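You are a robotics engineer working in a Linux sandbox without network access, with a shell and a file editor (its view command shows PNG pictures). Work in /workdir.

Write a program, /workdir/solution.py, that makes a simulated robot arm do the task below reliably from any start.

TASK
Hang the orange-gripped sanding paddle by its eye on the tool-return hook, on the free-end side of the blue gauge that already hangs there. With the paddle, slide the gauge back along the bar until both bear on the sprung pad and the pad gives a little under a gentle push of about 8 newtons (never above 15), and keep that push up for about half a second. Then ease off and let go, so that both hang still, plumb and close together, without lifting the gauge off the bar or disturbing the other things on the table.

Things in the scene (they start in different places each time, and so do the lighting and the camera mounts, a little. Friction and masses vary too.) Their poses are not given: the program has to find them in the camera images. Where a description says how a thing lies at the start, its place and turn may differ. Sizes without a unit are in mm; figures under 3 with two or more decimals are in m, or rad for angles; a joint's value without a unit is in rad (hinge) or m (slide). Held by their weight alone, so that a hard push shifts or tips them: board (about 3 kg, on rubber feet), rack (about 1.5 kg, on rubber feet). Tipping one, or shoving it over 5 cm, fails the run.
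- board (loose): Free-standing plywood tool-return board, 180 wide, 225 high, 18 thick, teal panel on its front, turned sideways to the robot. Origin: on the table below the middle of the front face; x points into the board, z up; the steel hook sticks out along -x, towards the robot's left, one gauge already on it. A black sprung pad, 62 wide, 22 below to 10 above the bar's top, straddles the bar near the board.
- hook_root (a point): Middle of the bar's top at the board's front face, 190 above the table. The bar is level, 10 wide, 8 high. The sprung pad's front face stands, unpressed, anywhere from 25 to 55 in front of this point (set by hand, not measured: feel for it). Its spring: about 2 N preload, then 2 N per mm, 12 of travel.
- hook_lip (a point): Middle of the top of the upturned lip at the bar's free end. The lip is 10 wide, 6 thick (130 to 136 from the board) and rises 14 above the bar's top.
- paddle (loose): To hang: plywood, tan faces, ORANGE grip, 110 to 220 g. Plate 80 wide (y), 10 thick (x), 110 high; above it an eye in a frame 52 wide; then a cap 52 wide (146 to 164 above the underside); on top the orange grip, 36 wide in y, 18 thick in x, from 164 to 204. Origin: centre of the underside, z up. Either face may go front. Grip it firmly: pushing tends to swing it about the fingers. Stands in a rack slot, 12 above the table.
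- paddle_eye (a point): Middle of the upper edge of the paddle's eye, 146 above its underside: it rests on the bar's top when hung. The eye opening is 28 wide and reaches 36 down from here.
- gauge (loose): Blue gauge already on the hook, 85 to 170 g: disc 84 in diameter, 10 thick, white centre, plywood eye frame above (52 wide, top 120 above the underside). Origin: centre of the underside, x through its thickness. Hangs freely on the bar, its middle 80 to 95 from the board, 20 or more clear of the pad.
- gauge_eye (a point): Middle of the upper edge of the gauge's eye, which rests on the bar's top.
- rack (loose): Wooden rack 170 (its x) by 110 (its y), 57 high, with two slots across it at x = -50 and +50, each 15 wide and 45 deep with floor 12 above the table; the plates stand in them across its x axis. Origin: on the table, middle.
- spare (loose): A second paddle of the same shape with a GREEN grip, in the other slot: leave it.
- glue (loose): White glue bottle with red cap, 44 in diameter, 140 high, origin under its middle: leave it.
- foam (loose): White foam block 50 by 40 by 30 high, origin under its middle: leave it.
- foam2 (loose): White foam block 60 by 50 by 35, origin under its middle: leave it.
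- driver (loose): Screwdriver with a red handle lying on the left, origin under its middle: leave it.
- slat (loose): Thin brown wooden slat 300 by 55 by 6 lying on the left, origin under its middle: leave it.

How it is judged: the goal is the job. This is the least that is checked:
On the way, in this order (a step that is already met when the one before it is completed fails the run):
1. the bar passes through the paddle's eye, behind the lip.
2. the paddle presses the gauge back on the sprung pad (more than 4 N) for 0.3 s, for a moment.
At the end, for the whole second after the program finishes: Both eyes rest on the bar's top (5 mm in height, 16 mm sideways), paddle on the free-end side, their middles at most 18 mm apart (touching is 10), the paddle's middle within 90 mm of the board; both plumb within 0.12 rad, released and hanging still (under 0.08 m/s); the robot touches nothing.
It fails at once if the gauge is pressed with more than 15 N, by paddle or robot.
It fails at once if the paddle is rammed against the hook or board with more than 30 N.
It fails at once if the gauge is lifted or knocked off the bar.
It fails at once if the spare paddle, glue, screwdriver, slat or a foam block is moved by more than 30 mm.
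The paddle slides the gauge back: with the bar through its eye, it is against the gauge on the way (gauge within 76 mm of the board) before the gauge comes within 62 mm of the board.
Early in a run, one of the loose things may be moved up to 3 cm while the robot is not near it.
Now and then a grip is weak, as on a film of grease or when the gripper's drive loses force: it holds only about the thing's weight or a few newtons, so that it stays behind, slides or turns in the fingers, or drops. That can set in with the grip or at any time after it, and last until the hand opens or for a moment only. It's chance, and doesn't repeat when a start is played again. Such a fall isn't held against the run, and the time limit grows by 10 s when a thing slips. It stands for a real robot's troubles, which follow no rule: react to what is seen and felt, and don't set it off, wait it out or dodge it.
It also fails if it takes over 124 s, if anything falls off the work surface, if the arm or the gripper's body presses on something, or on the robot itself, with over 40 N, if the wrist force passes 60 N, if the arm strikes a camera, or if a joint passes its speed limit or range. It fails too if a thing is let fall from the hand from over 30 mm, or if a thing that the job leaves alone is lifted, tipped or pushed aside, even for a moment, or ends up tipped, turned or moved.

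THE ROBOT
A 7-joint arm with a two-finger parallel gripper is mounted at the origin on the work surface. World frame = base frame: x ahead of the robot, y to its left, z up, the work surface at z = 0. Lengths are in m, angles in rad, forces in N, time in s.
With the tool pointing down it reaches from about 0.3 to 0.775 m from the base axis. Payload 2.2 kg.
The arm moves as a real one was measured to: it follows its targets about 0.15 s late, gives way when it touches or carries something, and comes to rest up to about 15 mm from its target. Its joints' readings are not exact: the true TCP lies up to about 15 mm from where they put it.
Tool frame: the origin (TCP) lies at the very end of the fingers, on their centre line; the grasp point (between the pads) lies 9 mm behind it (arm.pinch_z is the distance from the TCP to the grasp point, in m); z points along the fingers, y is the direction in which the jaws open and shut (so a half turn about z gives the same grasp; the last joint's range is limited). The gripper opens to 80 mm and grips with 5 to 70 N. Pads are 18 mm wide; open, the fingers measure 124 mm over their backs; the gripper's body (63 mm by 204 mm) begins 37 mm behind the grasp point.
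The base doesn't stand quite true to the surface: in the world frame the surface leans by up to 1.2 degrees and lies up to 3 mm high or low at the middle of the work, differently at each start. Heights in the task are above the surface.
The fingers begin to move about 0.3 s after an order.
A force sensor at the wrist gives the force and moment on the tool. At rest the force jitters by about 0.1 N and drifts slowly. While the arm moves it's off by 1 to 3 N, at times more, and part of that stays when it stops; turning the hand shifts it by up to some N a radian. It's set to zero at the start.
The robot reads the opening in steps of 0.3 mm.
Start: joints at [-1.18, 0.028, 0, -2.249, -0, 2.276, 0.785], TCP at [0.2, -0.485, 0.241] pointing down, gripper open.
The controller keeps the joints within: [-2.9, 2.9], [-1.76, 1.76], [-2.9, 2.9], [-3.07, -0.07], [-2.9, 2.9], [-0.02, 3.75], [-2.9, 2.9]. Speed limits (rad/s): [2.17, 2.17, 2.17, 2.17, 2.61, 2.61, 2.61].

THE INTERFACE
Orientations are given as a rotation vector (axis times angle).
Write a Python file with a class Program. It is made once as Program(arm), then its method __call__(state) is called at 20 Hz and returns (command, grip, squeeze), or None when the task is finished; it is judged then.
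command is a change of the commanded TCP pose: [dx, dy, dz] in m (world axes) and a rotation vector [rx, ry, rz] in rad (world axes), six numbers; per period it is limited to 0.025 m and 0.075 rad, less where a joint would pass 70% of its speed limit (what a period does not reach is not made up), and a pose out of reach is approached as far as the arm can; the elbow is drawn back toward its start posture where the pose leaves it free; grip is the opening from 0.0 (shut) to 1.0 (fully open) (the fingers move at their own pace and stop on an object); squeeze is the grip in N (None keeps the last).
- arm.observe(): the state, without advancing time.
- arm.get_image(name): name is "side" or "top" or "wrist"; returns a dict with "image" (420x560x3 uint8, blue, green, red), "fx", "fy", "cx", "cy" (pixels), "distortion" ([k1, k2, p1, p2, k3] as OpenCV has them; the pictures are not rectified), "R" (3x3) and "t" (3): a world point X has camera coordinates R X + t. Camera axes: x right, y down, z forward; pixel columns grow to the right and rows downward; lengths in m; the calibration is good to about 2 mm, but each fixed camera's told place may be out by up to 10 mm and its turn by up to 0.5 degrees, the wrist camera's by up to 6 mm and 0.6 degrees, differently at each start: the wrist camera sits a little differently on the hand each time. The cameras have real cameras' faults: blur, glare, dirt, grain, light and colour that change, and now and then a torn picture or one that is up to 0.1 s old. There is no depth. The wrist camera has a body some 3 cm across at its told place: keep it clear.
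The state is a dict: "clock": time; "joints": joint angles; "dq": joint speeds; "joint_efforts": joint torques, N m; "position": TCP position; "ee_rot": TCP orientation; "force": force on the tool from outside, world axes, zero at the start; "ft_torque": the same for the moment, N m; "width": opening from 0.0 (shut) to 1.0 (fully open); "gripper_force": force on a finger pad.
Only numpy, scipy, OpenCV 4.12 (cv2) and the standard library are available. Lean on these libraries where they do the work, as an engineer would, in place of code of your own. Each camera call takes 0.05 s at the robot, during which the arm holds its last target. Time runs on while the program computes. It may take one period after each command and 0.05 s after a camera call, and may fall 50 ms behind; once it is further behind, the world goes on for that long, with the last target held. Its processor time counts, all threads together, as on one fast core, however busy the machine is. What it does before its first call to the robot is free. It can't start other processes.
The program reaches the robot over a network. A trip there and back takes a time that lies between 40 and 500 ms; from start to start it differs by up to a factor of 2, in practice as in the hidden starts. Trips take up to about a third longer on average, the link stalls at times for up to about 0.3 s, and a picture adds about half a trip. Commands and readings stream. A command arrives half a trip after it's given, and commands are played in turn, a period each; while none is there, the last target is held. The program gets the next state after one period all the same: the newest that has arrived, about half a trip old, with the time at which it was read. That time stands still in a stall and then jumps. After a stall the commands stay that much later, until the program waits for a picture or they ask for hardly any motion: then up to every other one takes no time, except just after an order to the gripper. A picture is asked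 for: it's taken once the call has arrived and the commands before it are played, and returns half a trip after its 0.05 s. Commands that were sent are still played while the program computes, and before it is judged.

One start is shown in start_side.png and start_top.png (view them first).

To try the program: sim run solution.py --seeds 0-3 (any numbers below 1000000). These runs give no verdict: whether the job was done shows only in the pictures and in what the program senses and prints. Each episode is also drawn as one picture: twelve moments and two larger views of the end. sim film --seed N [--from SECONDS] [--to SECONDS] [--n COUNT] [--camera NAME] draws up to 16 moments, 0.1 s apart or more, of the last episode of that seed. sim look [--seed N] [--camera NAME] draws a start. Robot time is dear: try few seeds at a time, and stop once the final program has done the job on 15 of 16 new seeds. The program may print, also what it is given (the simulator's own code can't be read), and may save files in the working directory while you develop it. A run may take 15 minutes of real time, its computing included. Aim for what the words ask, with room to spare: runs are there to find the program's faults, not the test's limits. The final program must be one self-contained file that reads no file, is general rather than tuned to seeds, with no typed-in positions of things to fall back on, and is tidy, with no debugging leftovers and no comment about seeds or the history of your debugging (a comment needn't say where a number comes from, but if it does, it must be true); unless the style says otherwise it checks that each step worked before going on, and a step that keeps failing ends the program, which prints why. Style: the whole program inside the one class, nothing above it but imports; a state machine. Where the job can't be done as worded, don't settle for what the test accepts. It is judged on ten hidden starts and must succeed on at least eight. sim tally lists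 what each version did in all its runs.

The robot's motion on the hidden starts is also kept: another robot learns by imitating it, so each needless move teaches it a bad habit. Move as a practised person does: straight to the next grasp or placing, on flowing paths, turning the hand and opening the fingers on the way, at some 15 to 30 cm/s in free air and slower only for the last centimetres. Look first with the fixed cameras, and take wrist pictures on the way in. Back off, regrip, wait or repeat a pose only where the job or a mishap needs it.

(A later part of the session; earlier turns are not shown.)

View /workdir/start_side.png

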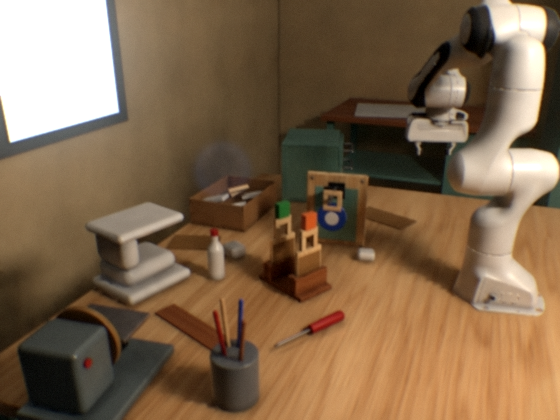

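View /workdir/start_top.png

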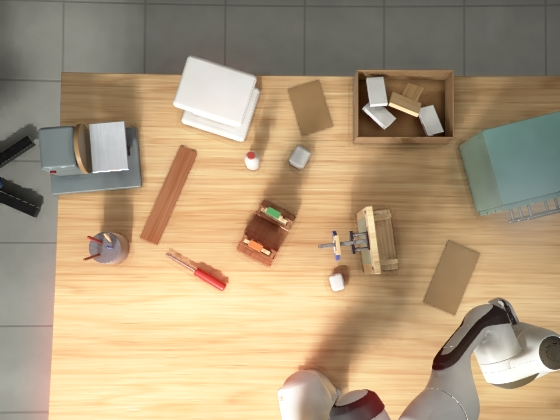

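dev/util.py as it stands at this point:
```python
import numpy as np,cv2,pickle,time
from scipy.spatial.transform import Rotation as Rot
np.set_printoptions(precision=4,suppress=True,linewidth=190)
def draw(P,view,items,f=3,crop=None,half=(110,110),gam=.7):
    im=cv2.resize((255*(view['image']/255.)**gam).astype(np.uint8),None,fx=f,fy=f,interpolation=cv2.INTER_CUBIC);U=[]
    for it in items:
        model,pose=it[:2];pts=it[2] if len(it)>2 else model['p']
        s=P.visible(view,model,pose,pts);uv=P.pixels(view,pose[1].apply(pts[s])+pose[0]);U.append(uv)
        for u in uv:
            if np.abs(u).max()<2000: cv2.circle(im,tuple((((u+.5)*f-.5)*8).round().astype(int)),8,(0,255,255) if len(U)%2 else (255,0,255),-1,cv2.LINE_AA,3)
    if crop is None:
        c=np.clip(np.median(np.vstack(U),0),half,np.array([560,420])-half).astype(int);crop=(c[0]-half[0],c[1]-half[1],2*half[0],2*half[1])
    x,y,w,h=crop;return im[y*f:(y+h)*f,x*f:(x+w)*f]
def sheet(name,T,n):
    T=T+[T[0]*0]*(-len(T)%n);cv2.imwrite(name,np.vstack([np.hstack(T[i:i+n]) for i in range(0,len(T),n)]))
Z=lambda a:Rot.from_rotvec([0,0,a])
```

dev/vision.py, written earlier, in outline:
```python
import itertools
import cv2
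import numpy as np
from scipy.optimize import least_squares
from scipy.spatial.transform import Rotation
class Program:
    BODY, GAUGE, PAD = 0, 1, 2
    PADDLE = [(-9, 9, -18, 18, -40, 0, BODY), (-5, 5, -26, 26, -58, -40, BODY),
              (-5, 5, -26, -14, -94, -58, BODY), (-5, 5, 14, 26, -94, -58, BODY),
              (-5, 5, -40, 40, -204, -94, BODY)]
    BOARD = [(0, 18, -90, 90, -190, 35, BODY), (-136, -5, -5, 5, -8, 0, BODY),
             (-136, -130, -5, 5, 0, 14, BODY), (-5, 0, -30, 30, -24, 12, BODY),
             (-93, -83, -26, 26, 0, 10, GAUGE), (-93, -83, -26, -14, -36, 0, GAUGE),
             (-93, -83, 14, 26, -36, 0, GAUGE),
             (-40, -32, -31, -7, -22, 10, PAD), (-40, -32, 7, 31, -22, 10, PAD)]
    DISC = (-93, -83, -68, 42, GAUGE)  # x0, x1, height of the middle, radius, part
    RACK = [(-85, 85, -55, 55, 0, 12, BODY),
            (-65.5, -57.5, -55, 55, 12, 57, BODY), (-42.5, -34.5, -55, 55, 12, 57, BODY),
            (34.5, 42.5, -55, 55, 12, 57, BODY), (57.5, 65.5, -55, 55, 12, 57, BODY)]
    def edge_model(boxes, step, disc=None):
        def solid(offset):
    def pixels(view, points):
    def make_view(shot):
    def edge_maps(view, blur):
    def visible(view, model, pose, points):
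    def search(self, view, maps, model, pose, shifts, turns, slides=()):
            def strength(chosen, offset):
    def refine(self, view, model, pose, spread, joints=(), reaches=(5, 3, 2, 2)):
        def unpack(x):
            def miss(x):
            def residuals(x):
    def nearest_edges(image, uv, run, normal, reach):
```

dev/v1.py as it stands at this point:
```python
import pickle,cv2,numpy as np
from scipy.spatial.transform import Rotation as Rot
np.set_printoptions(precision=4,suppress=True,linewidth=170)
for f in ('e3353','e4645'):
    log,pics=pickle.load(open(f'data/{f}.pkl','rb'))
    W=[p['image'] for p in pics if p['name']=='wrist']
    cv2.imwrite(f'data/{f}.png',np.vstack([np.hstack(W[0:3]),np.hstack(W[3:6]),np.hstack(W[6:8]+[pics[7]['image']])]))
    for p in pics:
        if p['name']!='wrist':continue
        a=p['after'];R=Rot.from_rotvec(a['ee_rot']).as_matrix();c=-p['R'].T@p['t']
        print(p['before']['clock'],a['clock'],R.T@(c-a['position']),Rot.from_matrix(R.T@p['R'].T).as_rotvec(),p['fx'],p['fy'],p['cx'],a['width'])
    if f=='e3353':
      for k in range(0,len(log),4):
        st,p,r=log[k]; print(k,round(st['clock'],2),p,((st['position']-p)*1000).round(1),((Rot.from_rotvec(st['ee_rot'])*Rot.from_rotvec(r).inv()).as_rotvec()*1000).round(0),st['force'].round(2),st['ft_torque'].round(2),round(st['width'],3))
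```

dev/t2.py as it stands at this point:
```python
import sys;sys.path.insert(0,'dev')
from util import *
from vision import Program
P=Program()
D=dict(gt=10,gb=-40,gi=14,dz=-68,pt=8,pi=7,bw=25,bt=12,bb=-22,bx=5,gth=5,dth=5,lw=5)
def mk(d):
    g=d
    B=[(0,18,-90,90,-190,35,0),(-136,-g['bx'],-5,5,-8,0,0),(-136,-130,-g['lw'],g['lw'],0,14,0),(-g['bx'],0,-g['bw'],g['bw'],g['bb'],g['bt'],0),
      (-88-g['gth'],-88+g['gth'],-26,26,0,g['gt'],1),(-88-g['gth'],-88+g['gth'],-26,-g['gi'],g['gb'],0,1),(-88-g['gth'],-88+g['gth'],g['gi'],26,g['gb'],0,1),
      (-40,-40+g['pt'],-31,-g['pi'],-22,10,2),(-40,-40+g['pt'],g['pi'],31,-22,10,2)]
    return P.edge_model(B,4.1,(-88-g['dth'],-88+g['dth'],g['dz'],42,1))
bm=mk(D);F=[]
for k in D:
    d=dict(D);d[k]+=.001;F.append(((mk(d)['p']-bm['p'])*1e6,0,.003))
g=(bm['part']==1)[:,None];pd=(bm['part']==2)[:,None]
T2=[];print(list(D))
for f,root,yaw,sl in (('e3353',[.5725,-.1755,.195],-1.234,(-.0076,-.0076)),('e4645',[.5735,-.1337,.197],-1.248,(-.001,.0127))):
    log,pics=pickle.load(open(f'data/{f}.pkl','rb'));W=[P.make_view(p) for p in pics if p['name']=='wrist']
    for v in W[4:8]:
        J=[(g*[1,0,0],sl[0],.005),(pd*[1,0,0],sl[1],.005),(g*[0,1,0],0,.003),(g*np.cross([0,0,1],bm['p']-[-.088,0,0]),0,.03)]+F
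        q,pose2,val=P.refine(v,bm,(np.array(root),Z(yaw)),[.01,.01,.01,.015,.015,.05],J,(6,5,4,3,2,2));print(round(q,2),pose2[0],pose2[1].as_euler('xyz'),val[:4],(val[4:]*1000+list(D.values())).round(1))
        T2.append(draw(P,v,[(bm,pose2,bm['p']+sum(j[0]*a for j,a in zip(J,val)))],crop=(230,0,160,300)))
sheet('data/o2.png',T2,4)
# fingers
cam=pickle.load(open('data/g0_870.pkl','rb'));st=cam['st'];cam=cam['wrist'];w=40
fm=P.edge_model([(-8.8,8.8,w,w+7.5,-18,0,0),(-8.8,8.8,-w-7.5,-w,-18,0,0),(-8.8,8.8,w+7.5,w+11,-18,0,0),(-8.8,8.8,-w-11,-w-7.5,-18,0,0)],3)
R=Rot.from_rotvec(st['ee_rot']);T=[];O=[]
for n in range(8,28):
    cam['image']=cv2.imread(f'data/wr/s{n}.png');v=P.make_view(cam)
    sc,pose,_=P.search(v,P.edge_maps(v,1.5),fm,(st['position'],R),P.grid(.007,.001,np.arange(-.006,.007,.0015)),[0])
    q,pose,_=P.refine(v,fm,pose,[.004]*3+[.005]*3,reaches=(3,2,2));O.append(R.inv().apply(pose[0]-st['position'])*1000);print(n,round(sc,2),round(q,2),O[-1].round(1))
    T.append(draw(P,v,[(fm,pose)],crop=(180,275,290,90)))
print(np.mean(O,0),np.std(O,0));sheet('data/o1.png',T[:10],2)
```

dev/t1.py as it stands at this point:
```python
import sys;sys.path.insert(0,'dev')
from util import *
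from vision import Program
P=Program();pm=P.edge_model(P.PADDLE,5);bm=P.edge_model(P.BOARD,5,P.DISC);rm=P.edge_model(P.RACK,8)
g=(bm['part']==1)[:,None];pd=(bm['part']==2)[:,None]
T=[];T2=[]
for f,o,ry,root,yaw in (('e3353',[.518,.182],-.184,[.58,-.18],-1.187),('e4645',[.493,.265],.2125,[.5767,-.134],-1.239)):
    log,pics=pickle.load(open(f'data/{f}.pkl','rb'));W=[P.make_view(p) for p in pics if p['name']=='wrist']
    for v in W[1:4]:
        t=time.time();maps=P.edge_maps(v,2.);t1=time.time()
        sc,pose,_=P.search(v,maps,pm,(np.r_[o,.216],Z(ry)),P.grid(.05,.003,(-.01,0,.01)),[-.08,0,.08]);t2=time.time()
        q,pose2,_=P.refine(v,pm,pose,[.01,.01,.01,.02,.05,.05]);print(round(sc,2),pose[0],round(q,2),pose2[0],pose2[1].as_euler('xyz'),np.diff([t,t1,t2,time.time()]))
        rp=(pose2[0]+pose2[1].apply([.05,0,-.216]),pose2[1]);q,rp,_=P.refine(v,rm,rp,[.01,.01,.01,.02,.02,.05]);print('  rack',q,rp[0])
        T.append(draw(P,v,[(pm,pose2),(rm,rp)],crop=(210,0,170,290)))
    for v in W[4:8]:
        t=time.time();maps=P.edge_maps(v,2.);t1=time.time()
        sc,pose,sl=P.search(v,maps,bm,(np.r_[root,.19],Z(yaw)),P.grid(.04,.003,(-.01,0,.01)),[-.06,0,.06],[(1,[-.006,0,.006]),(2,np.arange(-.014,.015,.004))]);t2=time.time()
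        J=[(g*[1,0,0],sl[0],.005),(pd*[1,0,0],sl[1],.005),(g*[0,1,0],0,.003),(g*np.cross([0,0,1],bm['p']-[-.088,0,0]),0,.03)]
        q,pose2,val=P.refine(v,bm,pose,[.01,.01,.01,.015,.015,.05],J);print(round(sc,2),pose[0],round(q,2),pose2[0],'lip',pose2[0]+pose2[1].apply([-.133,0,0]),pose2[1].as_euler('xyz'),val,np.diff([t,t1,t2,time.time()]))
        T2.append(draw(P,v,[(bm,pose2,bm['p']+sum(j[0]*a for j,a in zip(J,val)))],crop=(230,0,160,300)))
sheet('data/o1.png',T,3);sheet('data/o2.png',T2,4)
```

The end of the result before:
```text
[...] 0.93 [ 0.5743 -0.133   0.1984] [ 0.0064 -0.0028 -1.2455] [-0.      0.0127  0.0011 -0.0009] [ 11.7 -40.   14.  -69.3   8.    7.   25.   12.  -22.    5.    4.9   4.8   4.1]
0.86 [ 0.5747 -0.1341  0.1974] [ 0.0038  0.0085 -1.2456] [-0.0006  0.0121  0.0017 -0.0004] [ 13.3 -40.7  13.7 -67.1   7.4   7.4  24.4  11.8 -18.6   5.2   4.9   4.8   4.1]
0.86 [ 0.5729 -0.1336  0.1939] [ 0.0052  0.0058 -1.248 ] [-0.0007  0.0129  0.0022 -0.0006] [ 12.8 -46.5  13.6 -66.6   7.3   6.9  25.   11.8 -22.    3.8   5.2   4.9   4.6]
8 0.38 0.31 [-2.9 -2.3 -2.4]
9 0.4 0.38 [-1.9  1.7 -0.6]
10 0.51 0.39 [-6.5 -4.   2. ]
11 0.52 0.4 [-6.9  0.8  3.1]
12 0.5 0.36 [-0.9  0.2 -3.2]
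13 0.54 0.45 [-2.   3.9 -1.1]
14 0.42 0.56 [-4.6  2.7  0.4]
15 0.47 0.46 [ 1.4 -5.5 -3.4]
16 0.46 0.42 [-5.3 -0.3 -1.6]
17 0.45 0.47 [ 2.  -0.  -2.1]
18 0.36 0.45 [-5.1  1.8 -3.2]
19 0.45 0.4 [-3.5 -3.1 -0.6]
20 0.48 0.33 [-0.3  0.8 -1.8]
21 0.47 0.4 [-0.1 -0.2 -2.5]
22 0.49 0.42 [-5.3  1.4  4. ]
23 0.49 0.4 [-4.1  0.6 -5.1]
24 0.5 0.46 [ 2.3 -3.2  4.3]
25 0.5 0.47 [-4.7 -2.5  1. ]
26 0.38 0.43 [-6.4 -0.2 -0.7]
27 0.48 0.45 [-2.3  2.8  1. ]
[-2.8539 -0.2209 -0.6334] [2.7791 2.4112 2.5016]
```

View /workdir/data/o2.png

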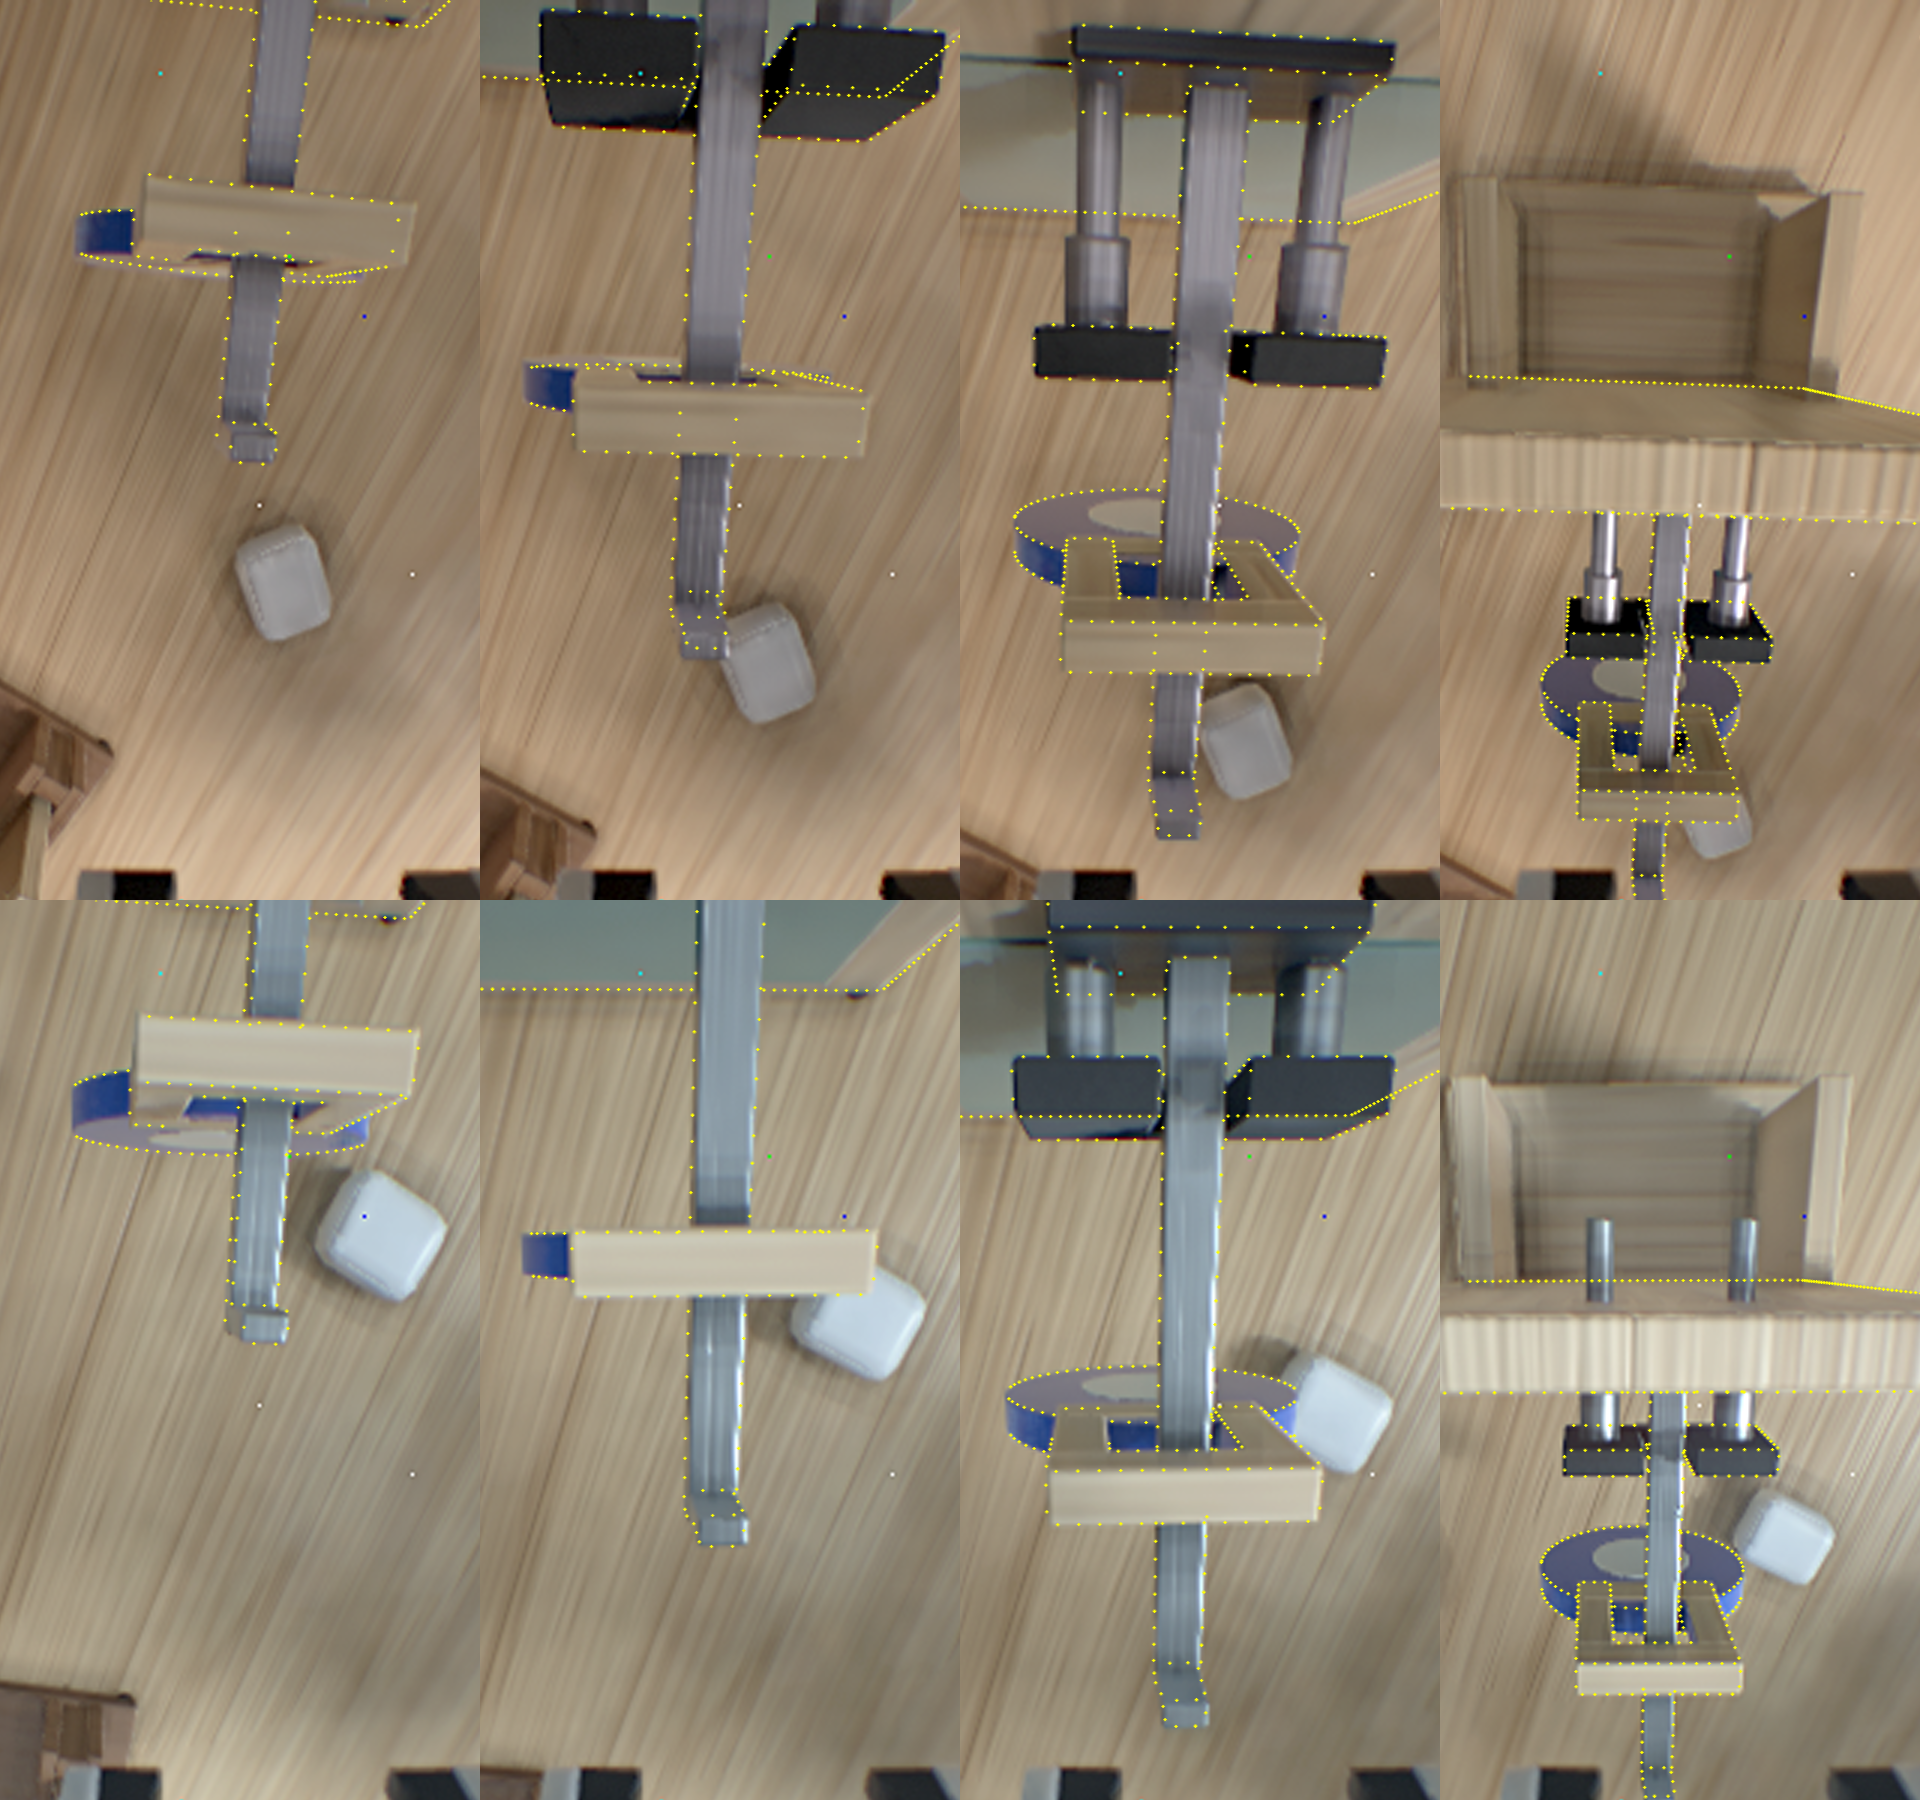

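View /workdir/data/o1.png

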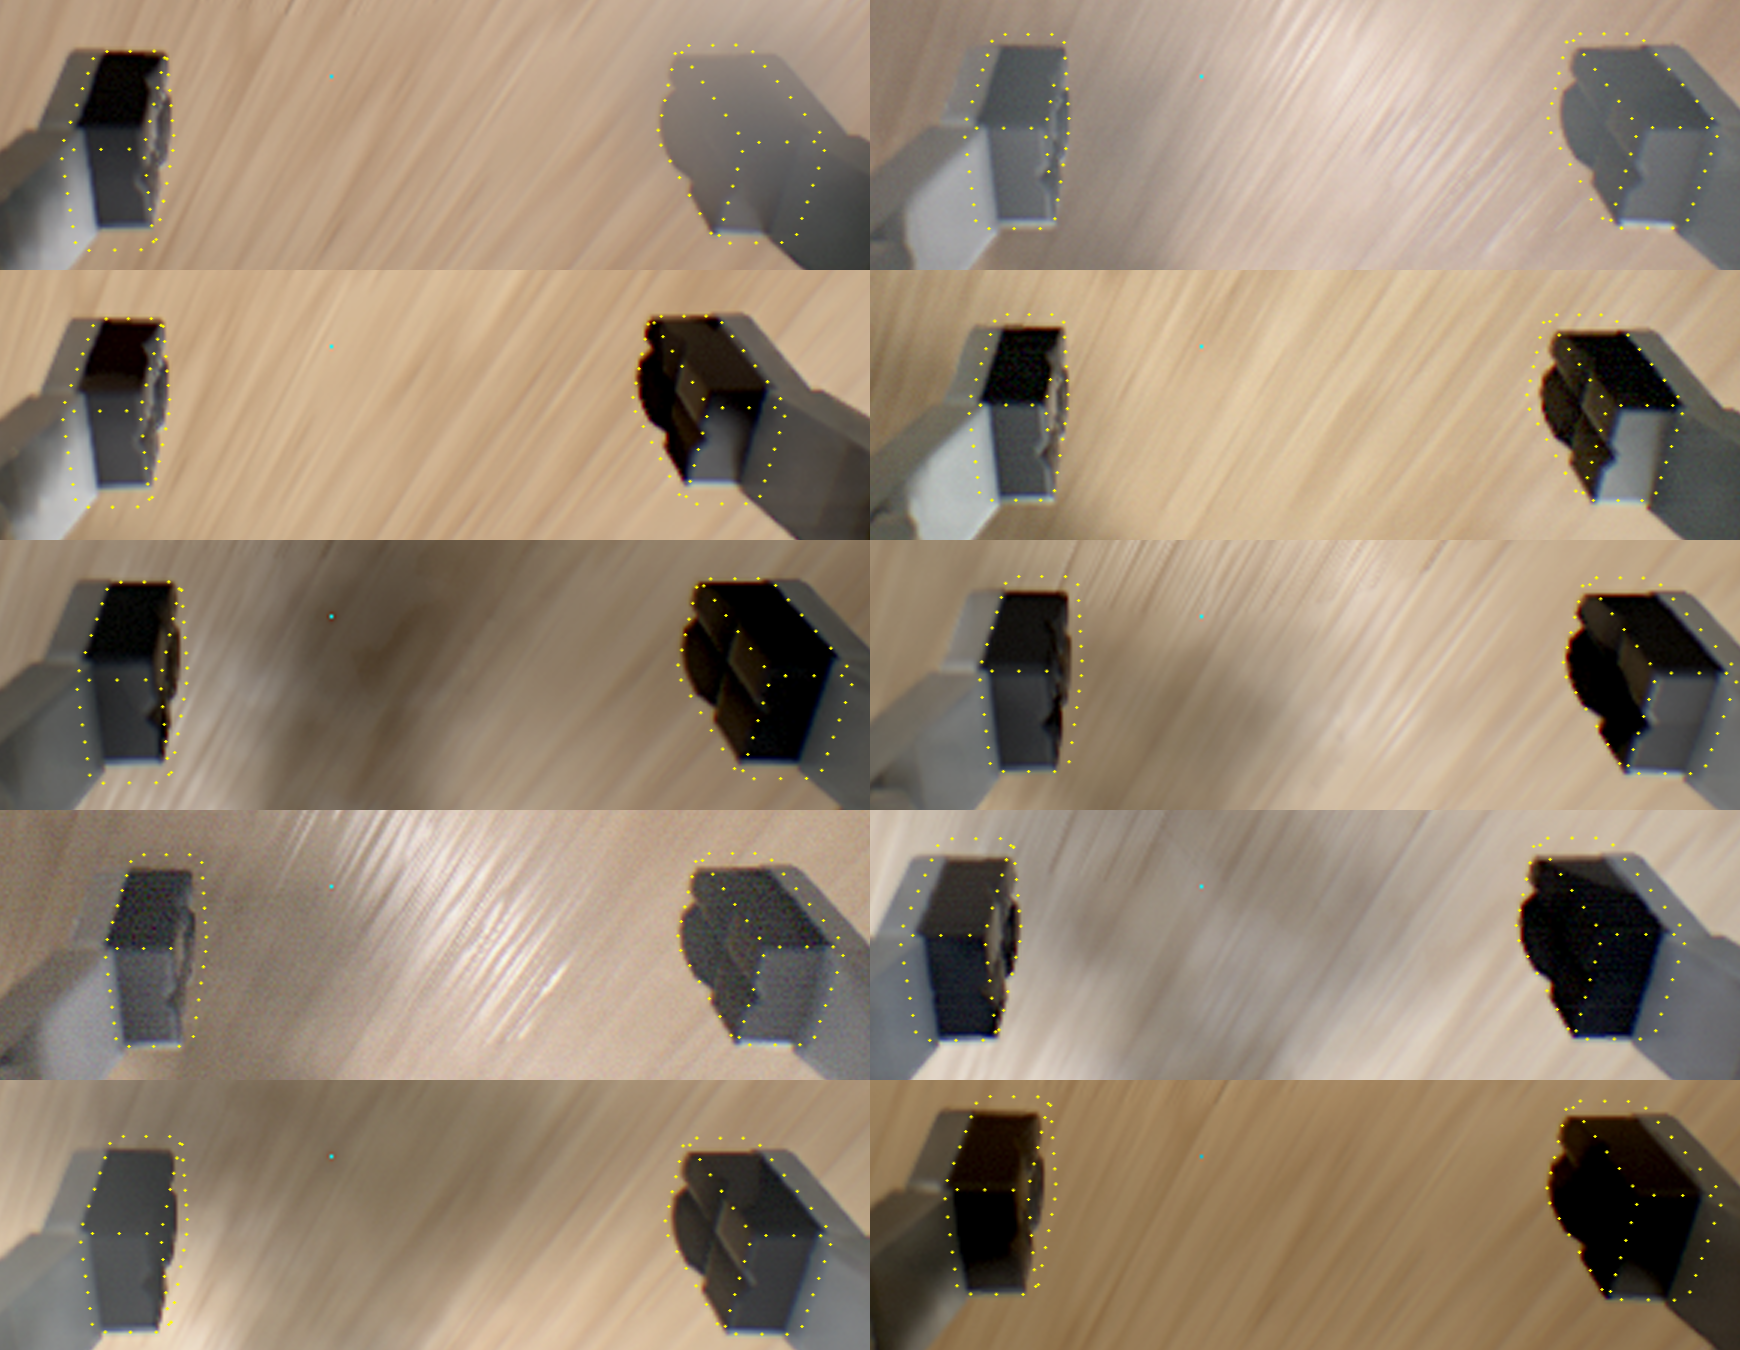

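```bash
cd /workdir; cat > dev/t3.py <<'E'
import sys;sys.path.insert(0,'dev')
from util import *
from vision import Program
P=Program()
D=dict(a=8.6,b=1.,c=7.3,d=16.5,e=1.5)
def mk(g,w):
    return P.edge_model([(-g['a'],g['a'],w+g['b'],w+g['c'],-g['d'],-g['e'],0),(-g['a'],g['a'],-w-g['c'],-w-g['b'],-g['d'],-g['e'],0)],2.7)
def fit(cam,st):
    w=st['width']*40;fm=mk(D,w);F=[]
    for k in D:
        d=dict(D);d[k]+=.001;F.append(((mk(d,w)['p']-fm['p'])*1e6,0,1e-6 if k=='b' else 1e-6 if k=='d' else .001))
    v=P.make_view(cam);R=Rot.from_rotvec(st['ee_rot'])
    sc,pose,_=P.search(v,P.edge_maps(v,1.2),fm,(st['position'],R),P.grid(.008,.001,np.arange(-.008,.009,.001)),[0])
    q,pose,val=P.refine(v,fm,pose,[.004]*3+[.005]*3,F,reaches=(3,2,2));o=R.inv().apply(pose[0]-st['position'])*1000
    print(round(w),round(sc,2),round(q,2),o.round(1),(val*1000+list(D.values())).round(1))
    return np.r_[o,val*1000+list(D.values())],draw(P,v,[(fm,pose,fm['p']+sum(j[0]*a for j,a in zip(F,val)))],crop=(180,275,290,90))
for f in ('e3353','e4645'):
    for p in pickle.load(open(f'data/{f}.pkl','rb'))[1]:
        if p['name']=='wrist':fit(p,p['after'])
cam=pickle.load(open('data/g0_870.pkl','rb'));st=cam['st'];cam=cam['wrist'];O=[];T=[]
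for n in range(8,28):
    cam['image']=cv2.imread(f'data/wr/s{n}.png');o,t=fit(cam,st);O.append(o);T.append(t)
print(np.mean(O,0),np.std(O,0));sheet('data/o1.png',T[:8],2)
E
OMP_NUM_THREADS=1 python3 dev/t3.py
```

View /workdir/data/o1.png

```text
40 0.6 0.64 [-1.7  0.9 -2. ] [ 9.1  1.   9.3 16.5  1.5]
40 0.52 0.56 [-3.1  1.2 -1.5] [ 8.7  1.   7.3 16.5  0.9]
40 0.53 0.55 [-2.3  0.9 -1.4] [ 8.7  1.   7.1 16.5  0.9]
30 0.54 0.64 [-0.7 -0.5 -3.3] [ 8.6  1.   7.5 16.5  1.3]
18 0.54 0.75 [-5.1  1.6  1. ] [ 9.3  1.   9.6 16.5  0.9]
18 0.57 0.72 [-4.9  1.5  0.8] [ 9.2  1.   9.5 16.5  0.9]
18 0.55 0.72 [-5.   1.6  0.9] [ 9.2  1.   9.6 16.5  0.7]
18 0.54 0.51 [-1.7 -0.4 -2.1] [ 8.8  1.   7.6 16.5  1. ]
40 0.51 0.52 [-2.5 -1.2 -0.8] [ 8.7  1.   8.  16.5  0.9]
40 0.5 0.55 [-4.  -0.8 -0.4] [ 8.5  1.   7.5 16.5  0.7]
40 0.49 0.57 [-2.9 -1.3 -0.3] [ 8.5  1.   8.1 16.5  0.7]
30 0.48 0.58 [-3.5 -1.1  0.3] [ 8.4  1.   7.  16.5  0.5]
18 0.56 0.76 [-5.8 -0.7  2. ] [ 8.9  1.   9.6 16.5  0.1]
18 0.55 0.78 [-5.6 -0.7  1.9] [ 9.   1.   9.6 16.5  0.2]
18 0.54 0.79 [-5.6 -0.7  2. ] [ 9.   1.   9.6 16.5  0.1]
18 0.55 0.74 [-4.8 -0.8  1.8] [ 9.8  1.   9.6 16.5  2.1]
40 0.42 0.48 [-4.6 -2.1 -0.8] [ 8.1  1.   9.1 16.5 -0.1]
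40 0.39 0.47 [-2.9  2.7 -1. ] [ 8.4  1.   7.5 16.5  0.5]
40 0.56 0.51 [-3.7 -5.3  1.1] [ 8.4  1.   7.6 16.5  1.8]
40 0.55 0.68 [-7.5  2.   2. ] [ 8.5  1.   7.9 16.5  1. ]
40 0.52 0.52 [-0.7  0.1 -2.5] [ 8.4  1.   7.  16.5  0.7]
40 0.56 0.61 [-3.   3.3 -2. ] [ 8.4  1.   7.8 16.5  0.8]
40 0.4 0.75 [-5.4  1.9 -0.3] [ 8.4  1.   7.6 16.5  0.9]
40 0.53 0.57 [-0.7 -5.  -2.9] [ 9.1  1.   9.3 16.5  2.2]
40 0.45 0.56 [-6.  -0.8 -2.7] [ 8.4  1.   8.  16.5  0.4]
40 0.49 0.64 [ 1.4 -0.7 -3. ] [ 8.9  1.   9.5 16.5  1.8]
40 0.38 0.42 [-6.6  1.3 -3.1] [ 8.3  1.   7.  16.5  0.5]
40 0.48 0.61 [-4.7 -2.9 -0.3] [ 8.7  1.   8.7 16.5 -0.2]
40 0.52 0.52 [-2.1  0.7 -1.3] [ 8.5  1.   7.5 16.5  1.1]
40 0.46 0.45 [-1.1  0.3 -0.8] [ 8.1  1.   7.  16.5 -0.2]
40 0.47 0.46 [-5.6  1.1  2.4] [ 8.3  1.   7.4 16.5  0.2]
40 0.51 0.54 [-3.4  0.9 -4.2] [ 8.6  1.   8.1 16.5  1.5]
40 0.55 0.64 [ 2.  -4.   3.8] [ 9.3  1.   9.7 16.5  3. ]
40 0.51 0.65 [-5.9 -3.3  0.4] [ 8.3  1.   7.5 16.5  0.5]
40 0.38 0.48 [-7.8 -0.8 -0.7] [ 8.3  1.   7.8 16.5  0.6]
40 0.51 0.71 [-2.   3.8  2.4] [ 9.2  1.   9.2 16.5  2.1]
[-3.5295 -0.3333 -0.6657  8.5213  1.      8.0586 16.5     0.9555] [2.7129 2.6189 2.1107 0.3412 0.     0.8584 0.     0.8494]
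```

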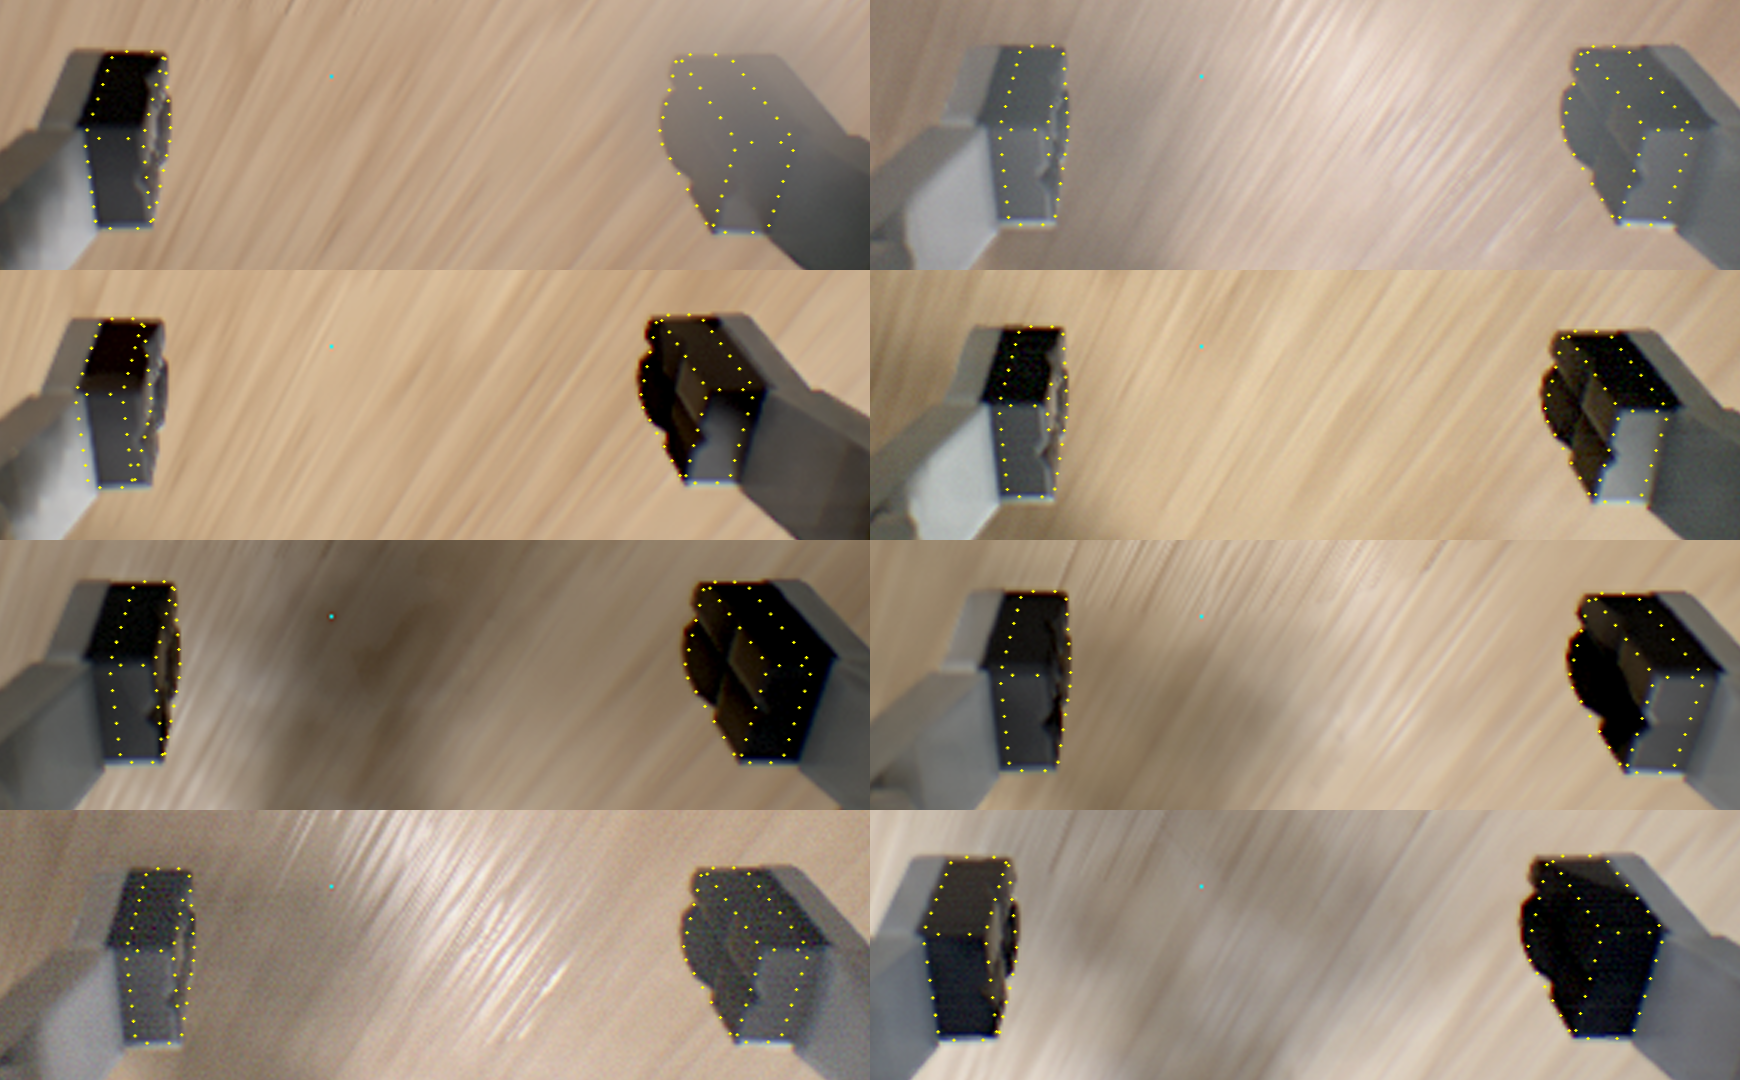

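```bash
cd /workdir; cat > dev/t3.py <<'E'
import sys;sys.path.insert(0,'dev')
from util import *
from vision import Program
P=Program()
D=dict(a=8.8,b=1.2,c=9.7,d=16.5,e=1.5)
def mk(g,w):
    return P.edge_model([(-g['a'],g['a'],w+g['b'],w+g['c'],-g['d'],-g['e'],0),(-g['a'],g['a'],-w-g['c'],-w-g['b'],-g['d'],-g['e'],0)],2.7)
def fit(cam,st,pr=True):
    w=st['width']*40;fm=mk(D,w);F=[]
    for k in D:
        d=dict(D);d[k]+=.001;F.append(((mk(d,w)['p']-fm['p'])*1e6,0,1e-6 if k in'cd' else .001))
    v=P.make_view(cam);R=Rot.from_rotvec(st['ee_rot'])
    sc,pose,_=P.search(v,P.edge_maps(v,1.2),fm,(st['position'],R),P.grid(.009,.001,np.arange(-.008,.009,.001)),[0])
    q,pose,val=P.refine(v,fm,pose,[.004]*3+[.005]*3,F,reaches=(3,2,2));o=R.inv().apply(pose[0]-st['position'])*1000
    if pr:print(round(w),round(sc,2),round(q,2),o.round(1),(val*1000+list(D.values())).round(1))
    return np.r_[o,val*1000+list(D.values())],draw(P,v,[(fm,pose,fm['p']+sum(j[0]*a for j,a in zip(F,val)))],crop=(180,275,290,90))
for f in ('e3353','e4645'):
    for p in pickle.load(open(f'data/{f}.pkl','rb'))[1]:
        if p['name']=='wrist':fit(p,p['after'])
cam=pickle.load(open('data/g0_870.pkl','rb'));st=cam['st'];cam=cam['wrist'];O=[];T=[]
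for n in range(8,28):
    cam['image']=cv2.imread(f'data/wr/s{n}.png');o,t=fit(cam,st);O.append(o);T.append(t)
print(np.mean(O,0),np.std(O,0));sheet('data/o1.png',T[:8],2)
E
OMP_NUM_THREADS=1 python3 dev/t3.py
```

View /workdir/data/o1.png

```text
40 0.68 0.68 [-2.3  1.2 -1.6] [ 9.   1.2  9.7 16.5  1.3]
40 0.65 0.7 [-2.8  1.3 -1.7] [ 8.8  0.9  9.7 16.5  1.3]
40 0.64 0.72 [-2.   0.9 -1.5] [ 8.8  0.9  9.7 16.5  1.3]
30 0.65 0.73 [-3.   1.1 -1. ] [ 8.9  0.9  9.7 16.5  1. ]
18 0.69 0.73 [-5.3  1.7  1.3] [ 9.3  1.   9.7 16.5  1. ]
18 0.74 0.73 [-5.3  1.7  1.3] [ 9.3  1.1  9.7 16.5  0.9]
18 0.72 0.72 [-5.2  1.7  1.2] [ 9.2  1.   9.7 16.5  0.8]
18 0.71 0.75 [-5.4  1.5  1.3] [ 9.3  1.   9.7 16.5  0.9]
40 0.65 0.69 [-2.1 -1.  -0.6] [ 9.2  1.   9.7 16.5  2.1]
40 0.61 0.68 [-1.9 -1.4 -2.2] [ 8.4 -0.   9.7 16.5  1.1]
40 0.61 0.69 [-0.7 -1.8 -2.2] [ 8.4 -0.1  9.7 16.5  1.1]
30 0.64 0.78 [-0.6 -1.8 -2.4] [ 8.2 -0.1  9.7 16.5  1.1]
18 0.72 0.7 [-4.2 -1.3  1.1] [ 9.6  0.5  9.7 16.5  1.8]
18 0.71 0.81 [-5.9 -0.7  2.1] [ 9.1  1.   9.7 16.5  0.2]
18 0.71 0.84 [-5.7 -0.7  2.1] [ 9.1  1.   9.7 16.5  0.2]
18 0.68 0.8 [-3.7 -1.6  0.6] [ 9.7  0.3  9.7 16.5  2.1]
40 0.47 0.5 [-4.5 -1.8 -0.3] [ 9.   1.2  9.7 16.5  1.6]
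40 0.48 0.62 [-3.6  2.8 -0.1] [ 8.2  1.2  9.7 16.5  0.4]
40 0.69 0.69 [-6.7 -3.1  3.9] [ 8.8  1.   9.7 16.5  1.6]
40 0.7 0.74 [-8.1  2.1  2.6] [ 8.5  1.2  9.7 16.5  0.8]
40 0.66 0.71 [ 1.2 -0.5 -3.4] [ 8.3  0.   9.7 16.5  1.2]
40 0.72 0.69 [-1.2  2.9 -3.4] [ 8.5  0.2  9.7 16.5  1.7]
40 0.5 0.68 [-3.6  1.6 -1.9] [ 8.4  0.2  9.7 16.5  1.5]
40 0.67 0.64 [-1.3 -4.9 -2.4] [ 9.1  1.1  9.7 16.5  2.1]
40 0.57 0.59 [-4.1 -1.3 -3.6] [ 8.7  0.3  9.7 16.5  1.2]
40 0.65 0.68 [ 1.3 -0.7 -2.8] [ 8.9  1.   9.7 16.5  1.9]
40 0.43 0.54 [-5.2  1.5 -3.6] [ 9.1  0.5  9.7 16.5  2.5]
40 0.59 0.71 [-4.9 -2.4  0.7] [ 8.9  1.1  9.7 16.5  1.1]
40 0.65 0.67 [-1.8  1.1 -1.3] [ 8.8  1.2  9.7 16.5  1.8]
40 0.61 0.6 [-1.7  0.5 -0.2] [ 8.2  1.3  9.7 16.5 -0.2]
40 0.65 0.6 [-4.5  1.1  2.3] [ 9.2  0.8  9.7 16.5  2.5]
40 0.67 0.69 [-3.5  1.1 -4.1] [ 8.8  1.1  9.7 16.5  1.8]
40 0.69 0.66 [ 2.  -3.9  3.8] [ 9.2  0.9  9.7 16.5  3. ]
40 0.67 0.68 [-5.2 -3.2  0.2] [ 8.8  0.8  9.7 16.5  1.8]
40 0.48 0.61 [-8.1 -0.7 -0.5] [ 8.4  1.1  9.7 16.5  0.6]
40 0.63 0.71 [-2.8  4.1  3.1] [ 9.2  1.3  9.7 16.5  2. ]
[-3.304  -0.1931 -0.543   8.7578  0.8818  9.7    16.5     1.5437] [2.7699 2.4152 2.5464 0.3371 0.409  0.     0.     0.7381]
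```

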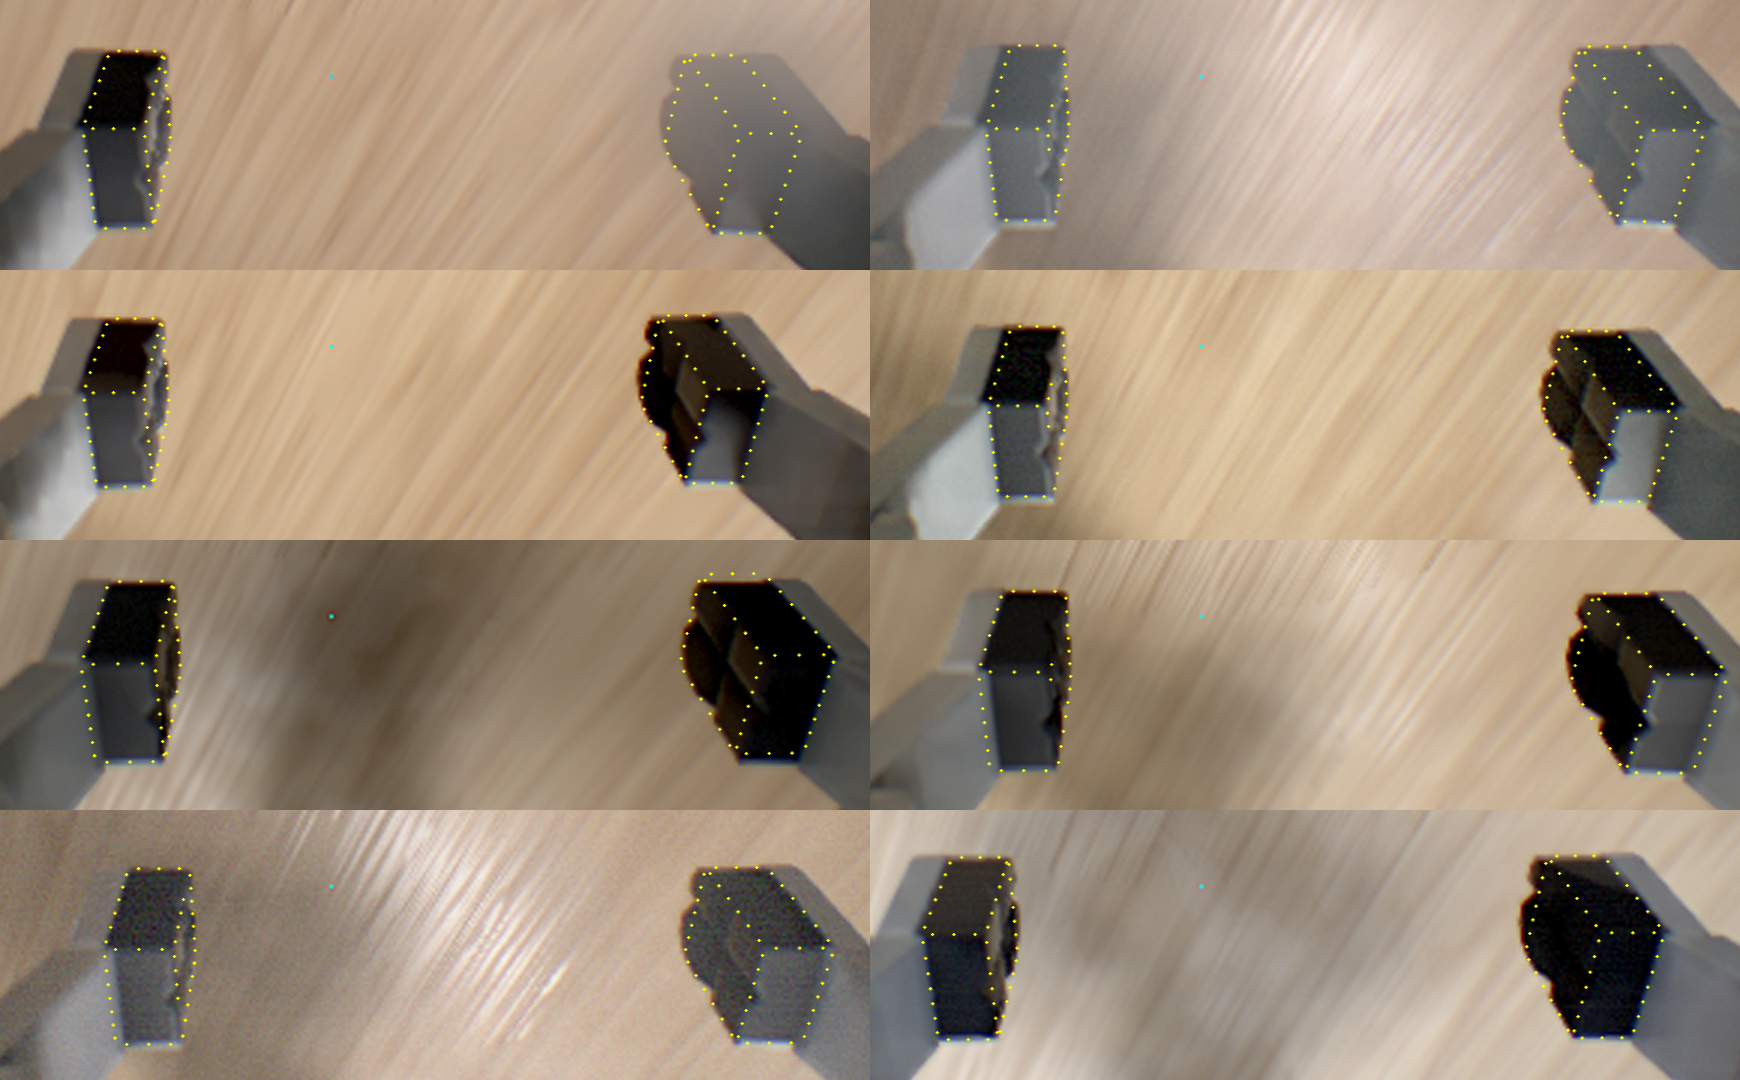

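```bash
cd /workdir; sed -i 's/^D=dict.*/D=dict(a=8.5,b=-0.2,c=8.2,d=19,e=4)/; s/1e-6 if k in.cd. else .001/1e-6/' dev/t3.py; OMP_NUM_THREADS=1 python3 dev/t3.py
```

```text
40 0.68 0.71 [ 0.4  0.5 -1.5] [ 8.5 -0.2  8.2 19.   4. ]
40 0.65 0.73 [-0.6  0.6 -1.3] [ 8.5 -0.2  8.2 19.   4. ]
40 0.67 0.73 [ 0.3  0.3 -1.2] [ 8.5 -0.2  8.2 19.   4. ]
30 0.68 0.79 [ 0.2  0.3 -1.4] [ 8.5 -0.2  8.2 19.   4. ]
18 0.68 0.71 [-0.2  0.2 -0.9] [ 8.5 -0.2  8.2 19.   4. ]
18 0.71 0.72 [ 0.   0.1 -1. ] [ 8.5 -0.2  8.2 19.   4. ]
18 0.7 0.73 [ 0.1  0.2 -1. ] [ 8.5 -0.2  8.2 19.   4. ]
18 0.71 0.72 [-0.3  0.1 -0.8] [ 8.5 -0.2  8.2 19.   4. ]
40 0.65 0.63 [-0.2 -1.8 -0.2] [ 8.5 -0.2  8.2 19.   4. ]
40 0.6 0.61 [-1.3 -1.5 -0.4] [ 8.5 -0.2  8.2 19.   4. ]
40 0.62 0.62 [-0.2 -1.9 -0.3] [ 8.5 -0.2  8.2 19.   4. ]
30 0.61 0.65 [-0.  -1.9 -0.4] [ 8.5 -0.2  8.2 19.   4. ]
18 0.7 0.74 [-0.6 -2.  -0. ] [ 8.5 -0.2  8.2 19.   4. ]
18 0.7 0.76 [-0.5 -2.  -0.1] [ 8.5 -0.2  8.2 19.   4. ]
18 0.69 0.78 [-0.4 -2.  -0. ] [ 8.5 -0.2  8.2 19.   4. ]
18 0.68 0.72 [-0.7 -2.1  0. ] [ 8.5 -0.2  8.2 19.   4. ]
40 0.48 0.46 [-2.1 -2.6  0.5] [ 8.5 -0.2  8.2 19.   4. ]
40 0.49 0.53 [-0.6  2.3 -0.6] [ 8.5 -0.2  8.2 19.   4. ]
40 0.71 0.67 [-4.2 -3.7  4.1] [ 8.5 -0.2  8.2 19.   4. ]
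40 0.68 0.7 [-5.1  1.4  2.2] [ 8.5 -0.2  8.2 19.   4. ]
40 0.66 0.66 [ 1.7 -0.5 -2.1] [ 8.5 -0.2  8.2 19.   4. ]
40 0.72 0.71 [-0.5  2.8 -1.6] [ 8.5 -0.2  8.2 19.   4. ]
40 0.51 0.61 [-2.8  1.4 -0.1] [ 8.5 -0.2  8.2 19.   4. ]
40 0.66 0.61 [ 0.9 -5.5 -2.1] [ 8.5 -0.2  8.2 19.   4. ]
40 0.58 0.66 [-3.2 -1.3 -2.3] [ 8.5 -0.2  8.2 19.   4. ]
40 0.64 0.66 [ 3.5 -1.3 -2.5] [ 8.5 -0.2  8.2 19.   4. ]
40 0.46 0.56 [-3.7  0.8 -3.1] [ 8.5 -0.2  8.2 19.   4. ]
40 0.58 0.73 [-2.2 -3.   0.8] [ 8.5 -0.2  8.2 19.   4. ]
40 0.66 0.67 [ 0.6  0.4 -1. ] [ 8.5 -0.2  8.2 19.   4. ]
40 0.62 0.59 [ 1.4 -0.2 -0.1] [ 8.5 -0.2  8.2 19.   4. ]
40 0.64 0.56 [-2.8  0.5  2.7] [ 8.5 -0.2  8.2 19.   4. ]
40 0.65 0.68 [-1.   0.4 -3.7] [ 8.5 -0.2  8.2 19.   4. ]
40 0.7 0.53 [ 4.2 -4.6  4.1] [ 8.5 -0.2  8.2 19.   4. ]
40 0.66 0.69 [-3.1 -3.6  0.5] [ 8.5 -0.2  8.2 19.   4. ]
40 0.48 0.57 [-5.2 -1.3 -0.4] [ 8.5 -0.2  8.2 19.   4. ]
40 0.66 0.71 [-0.2  3.1  2.9] [ 8.5 -0.2  8.2 19.   4. ]
[-1.2227 -0.7247 -0.1016  8.5    -0.2     8.2    19.      4.    ] [2.6293 2.4102 2.2681 0.     0.     0.     0.     0.    ]
```

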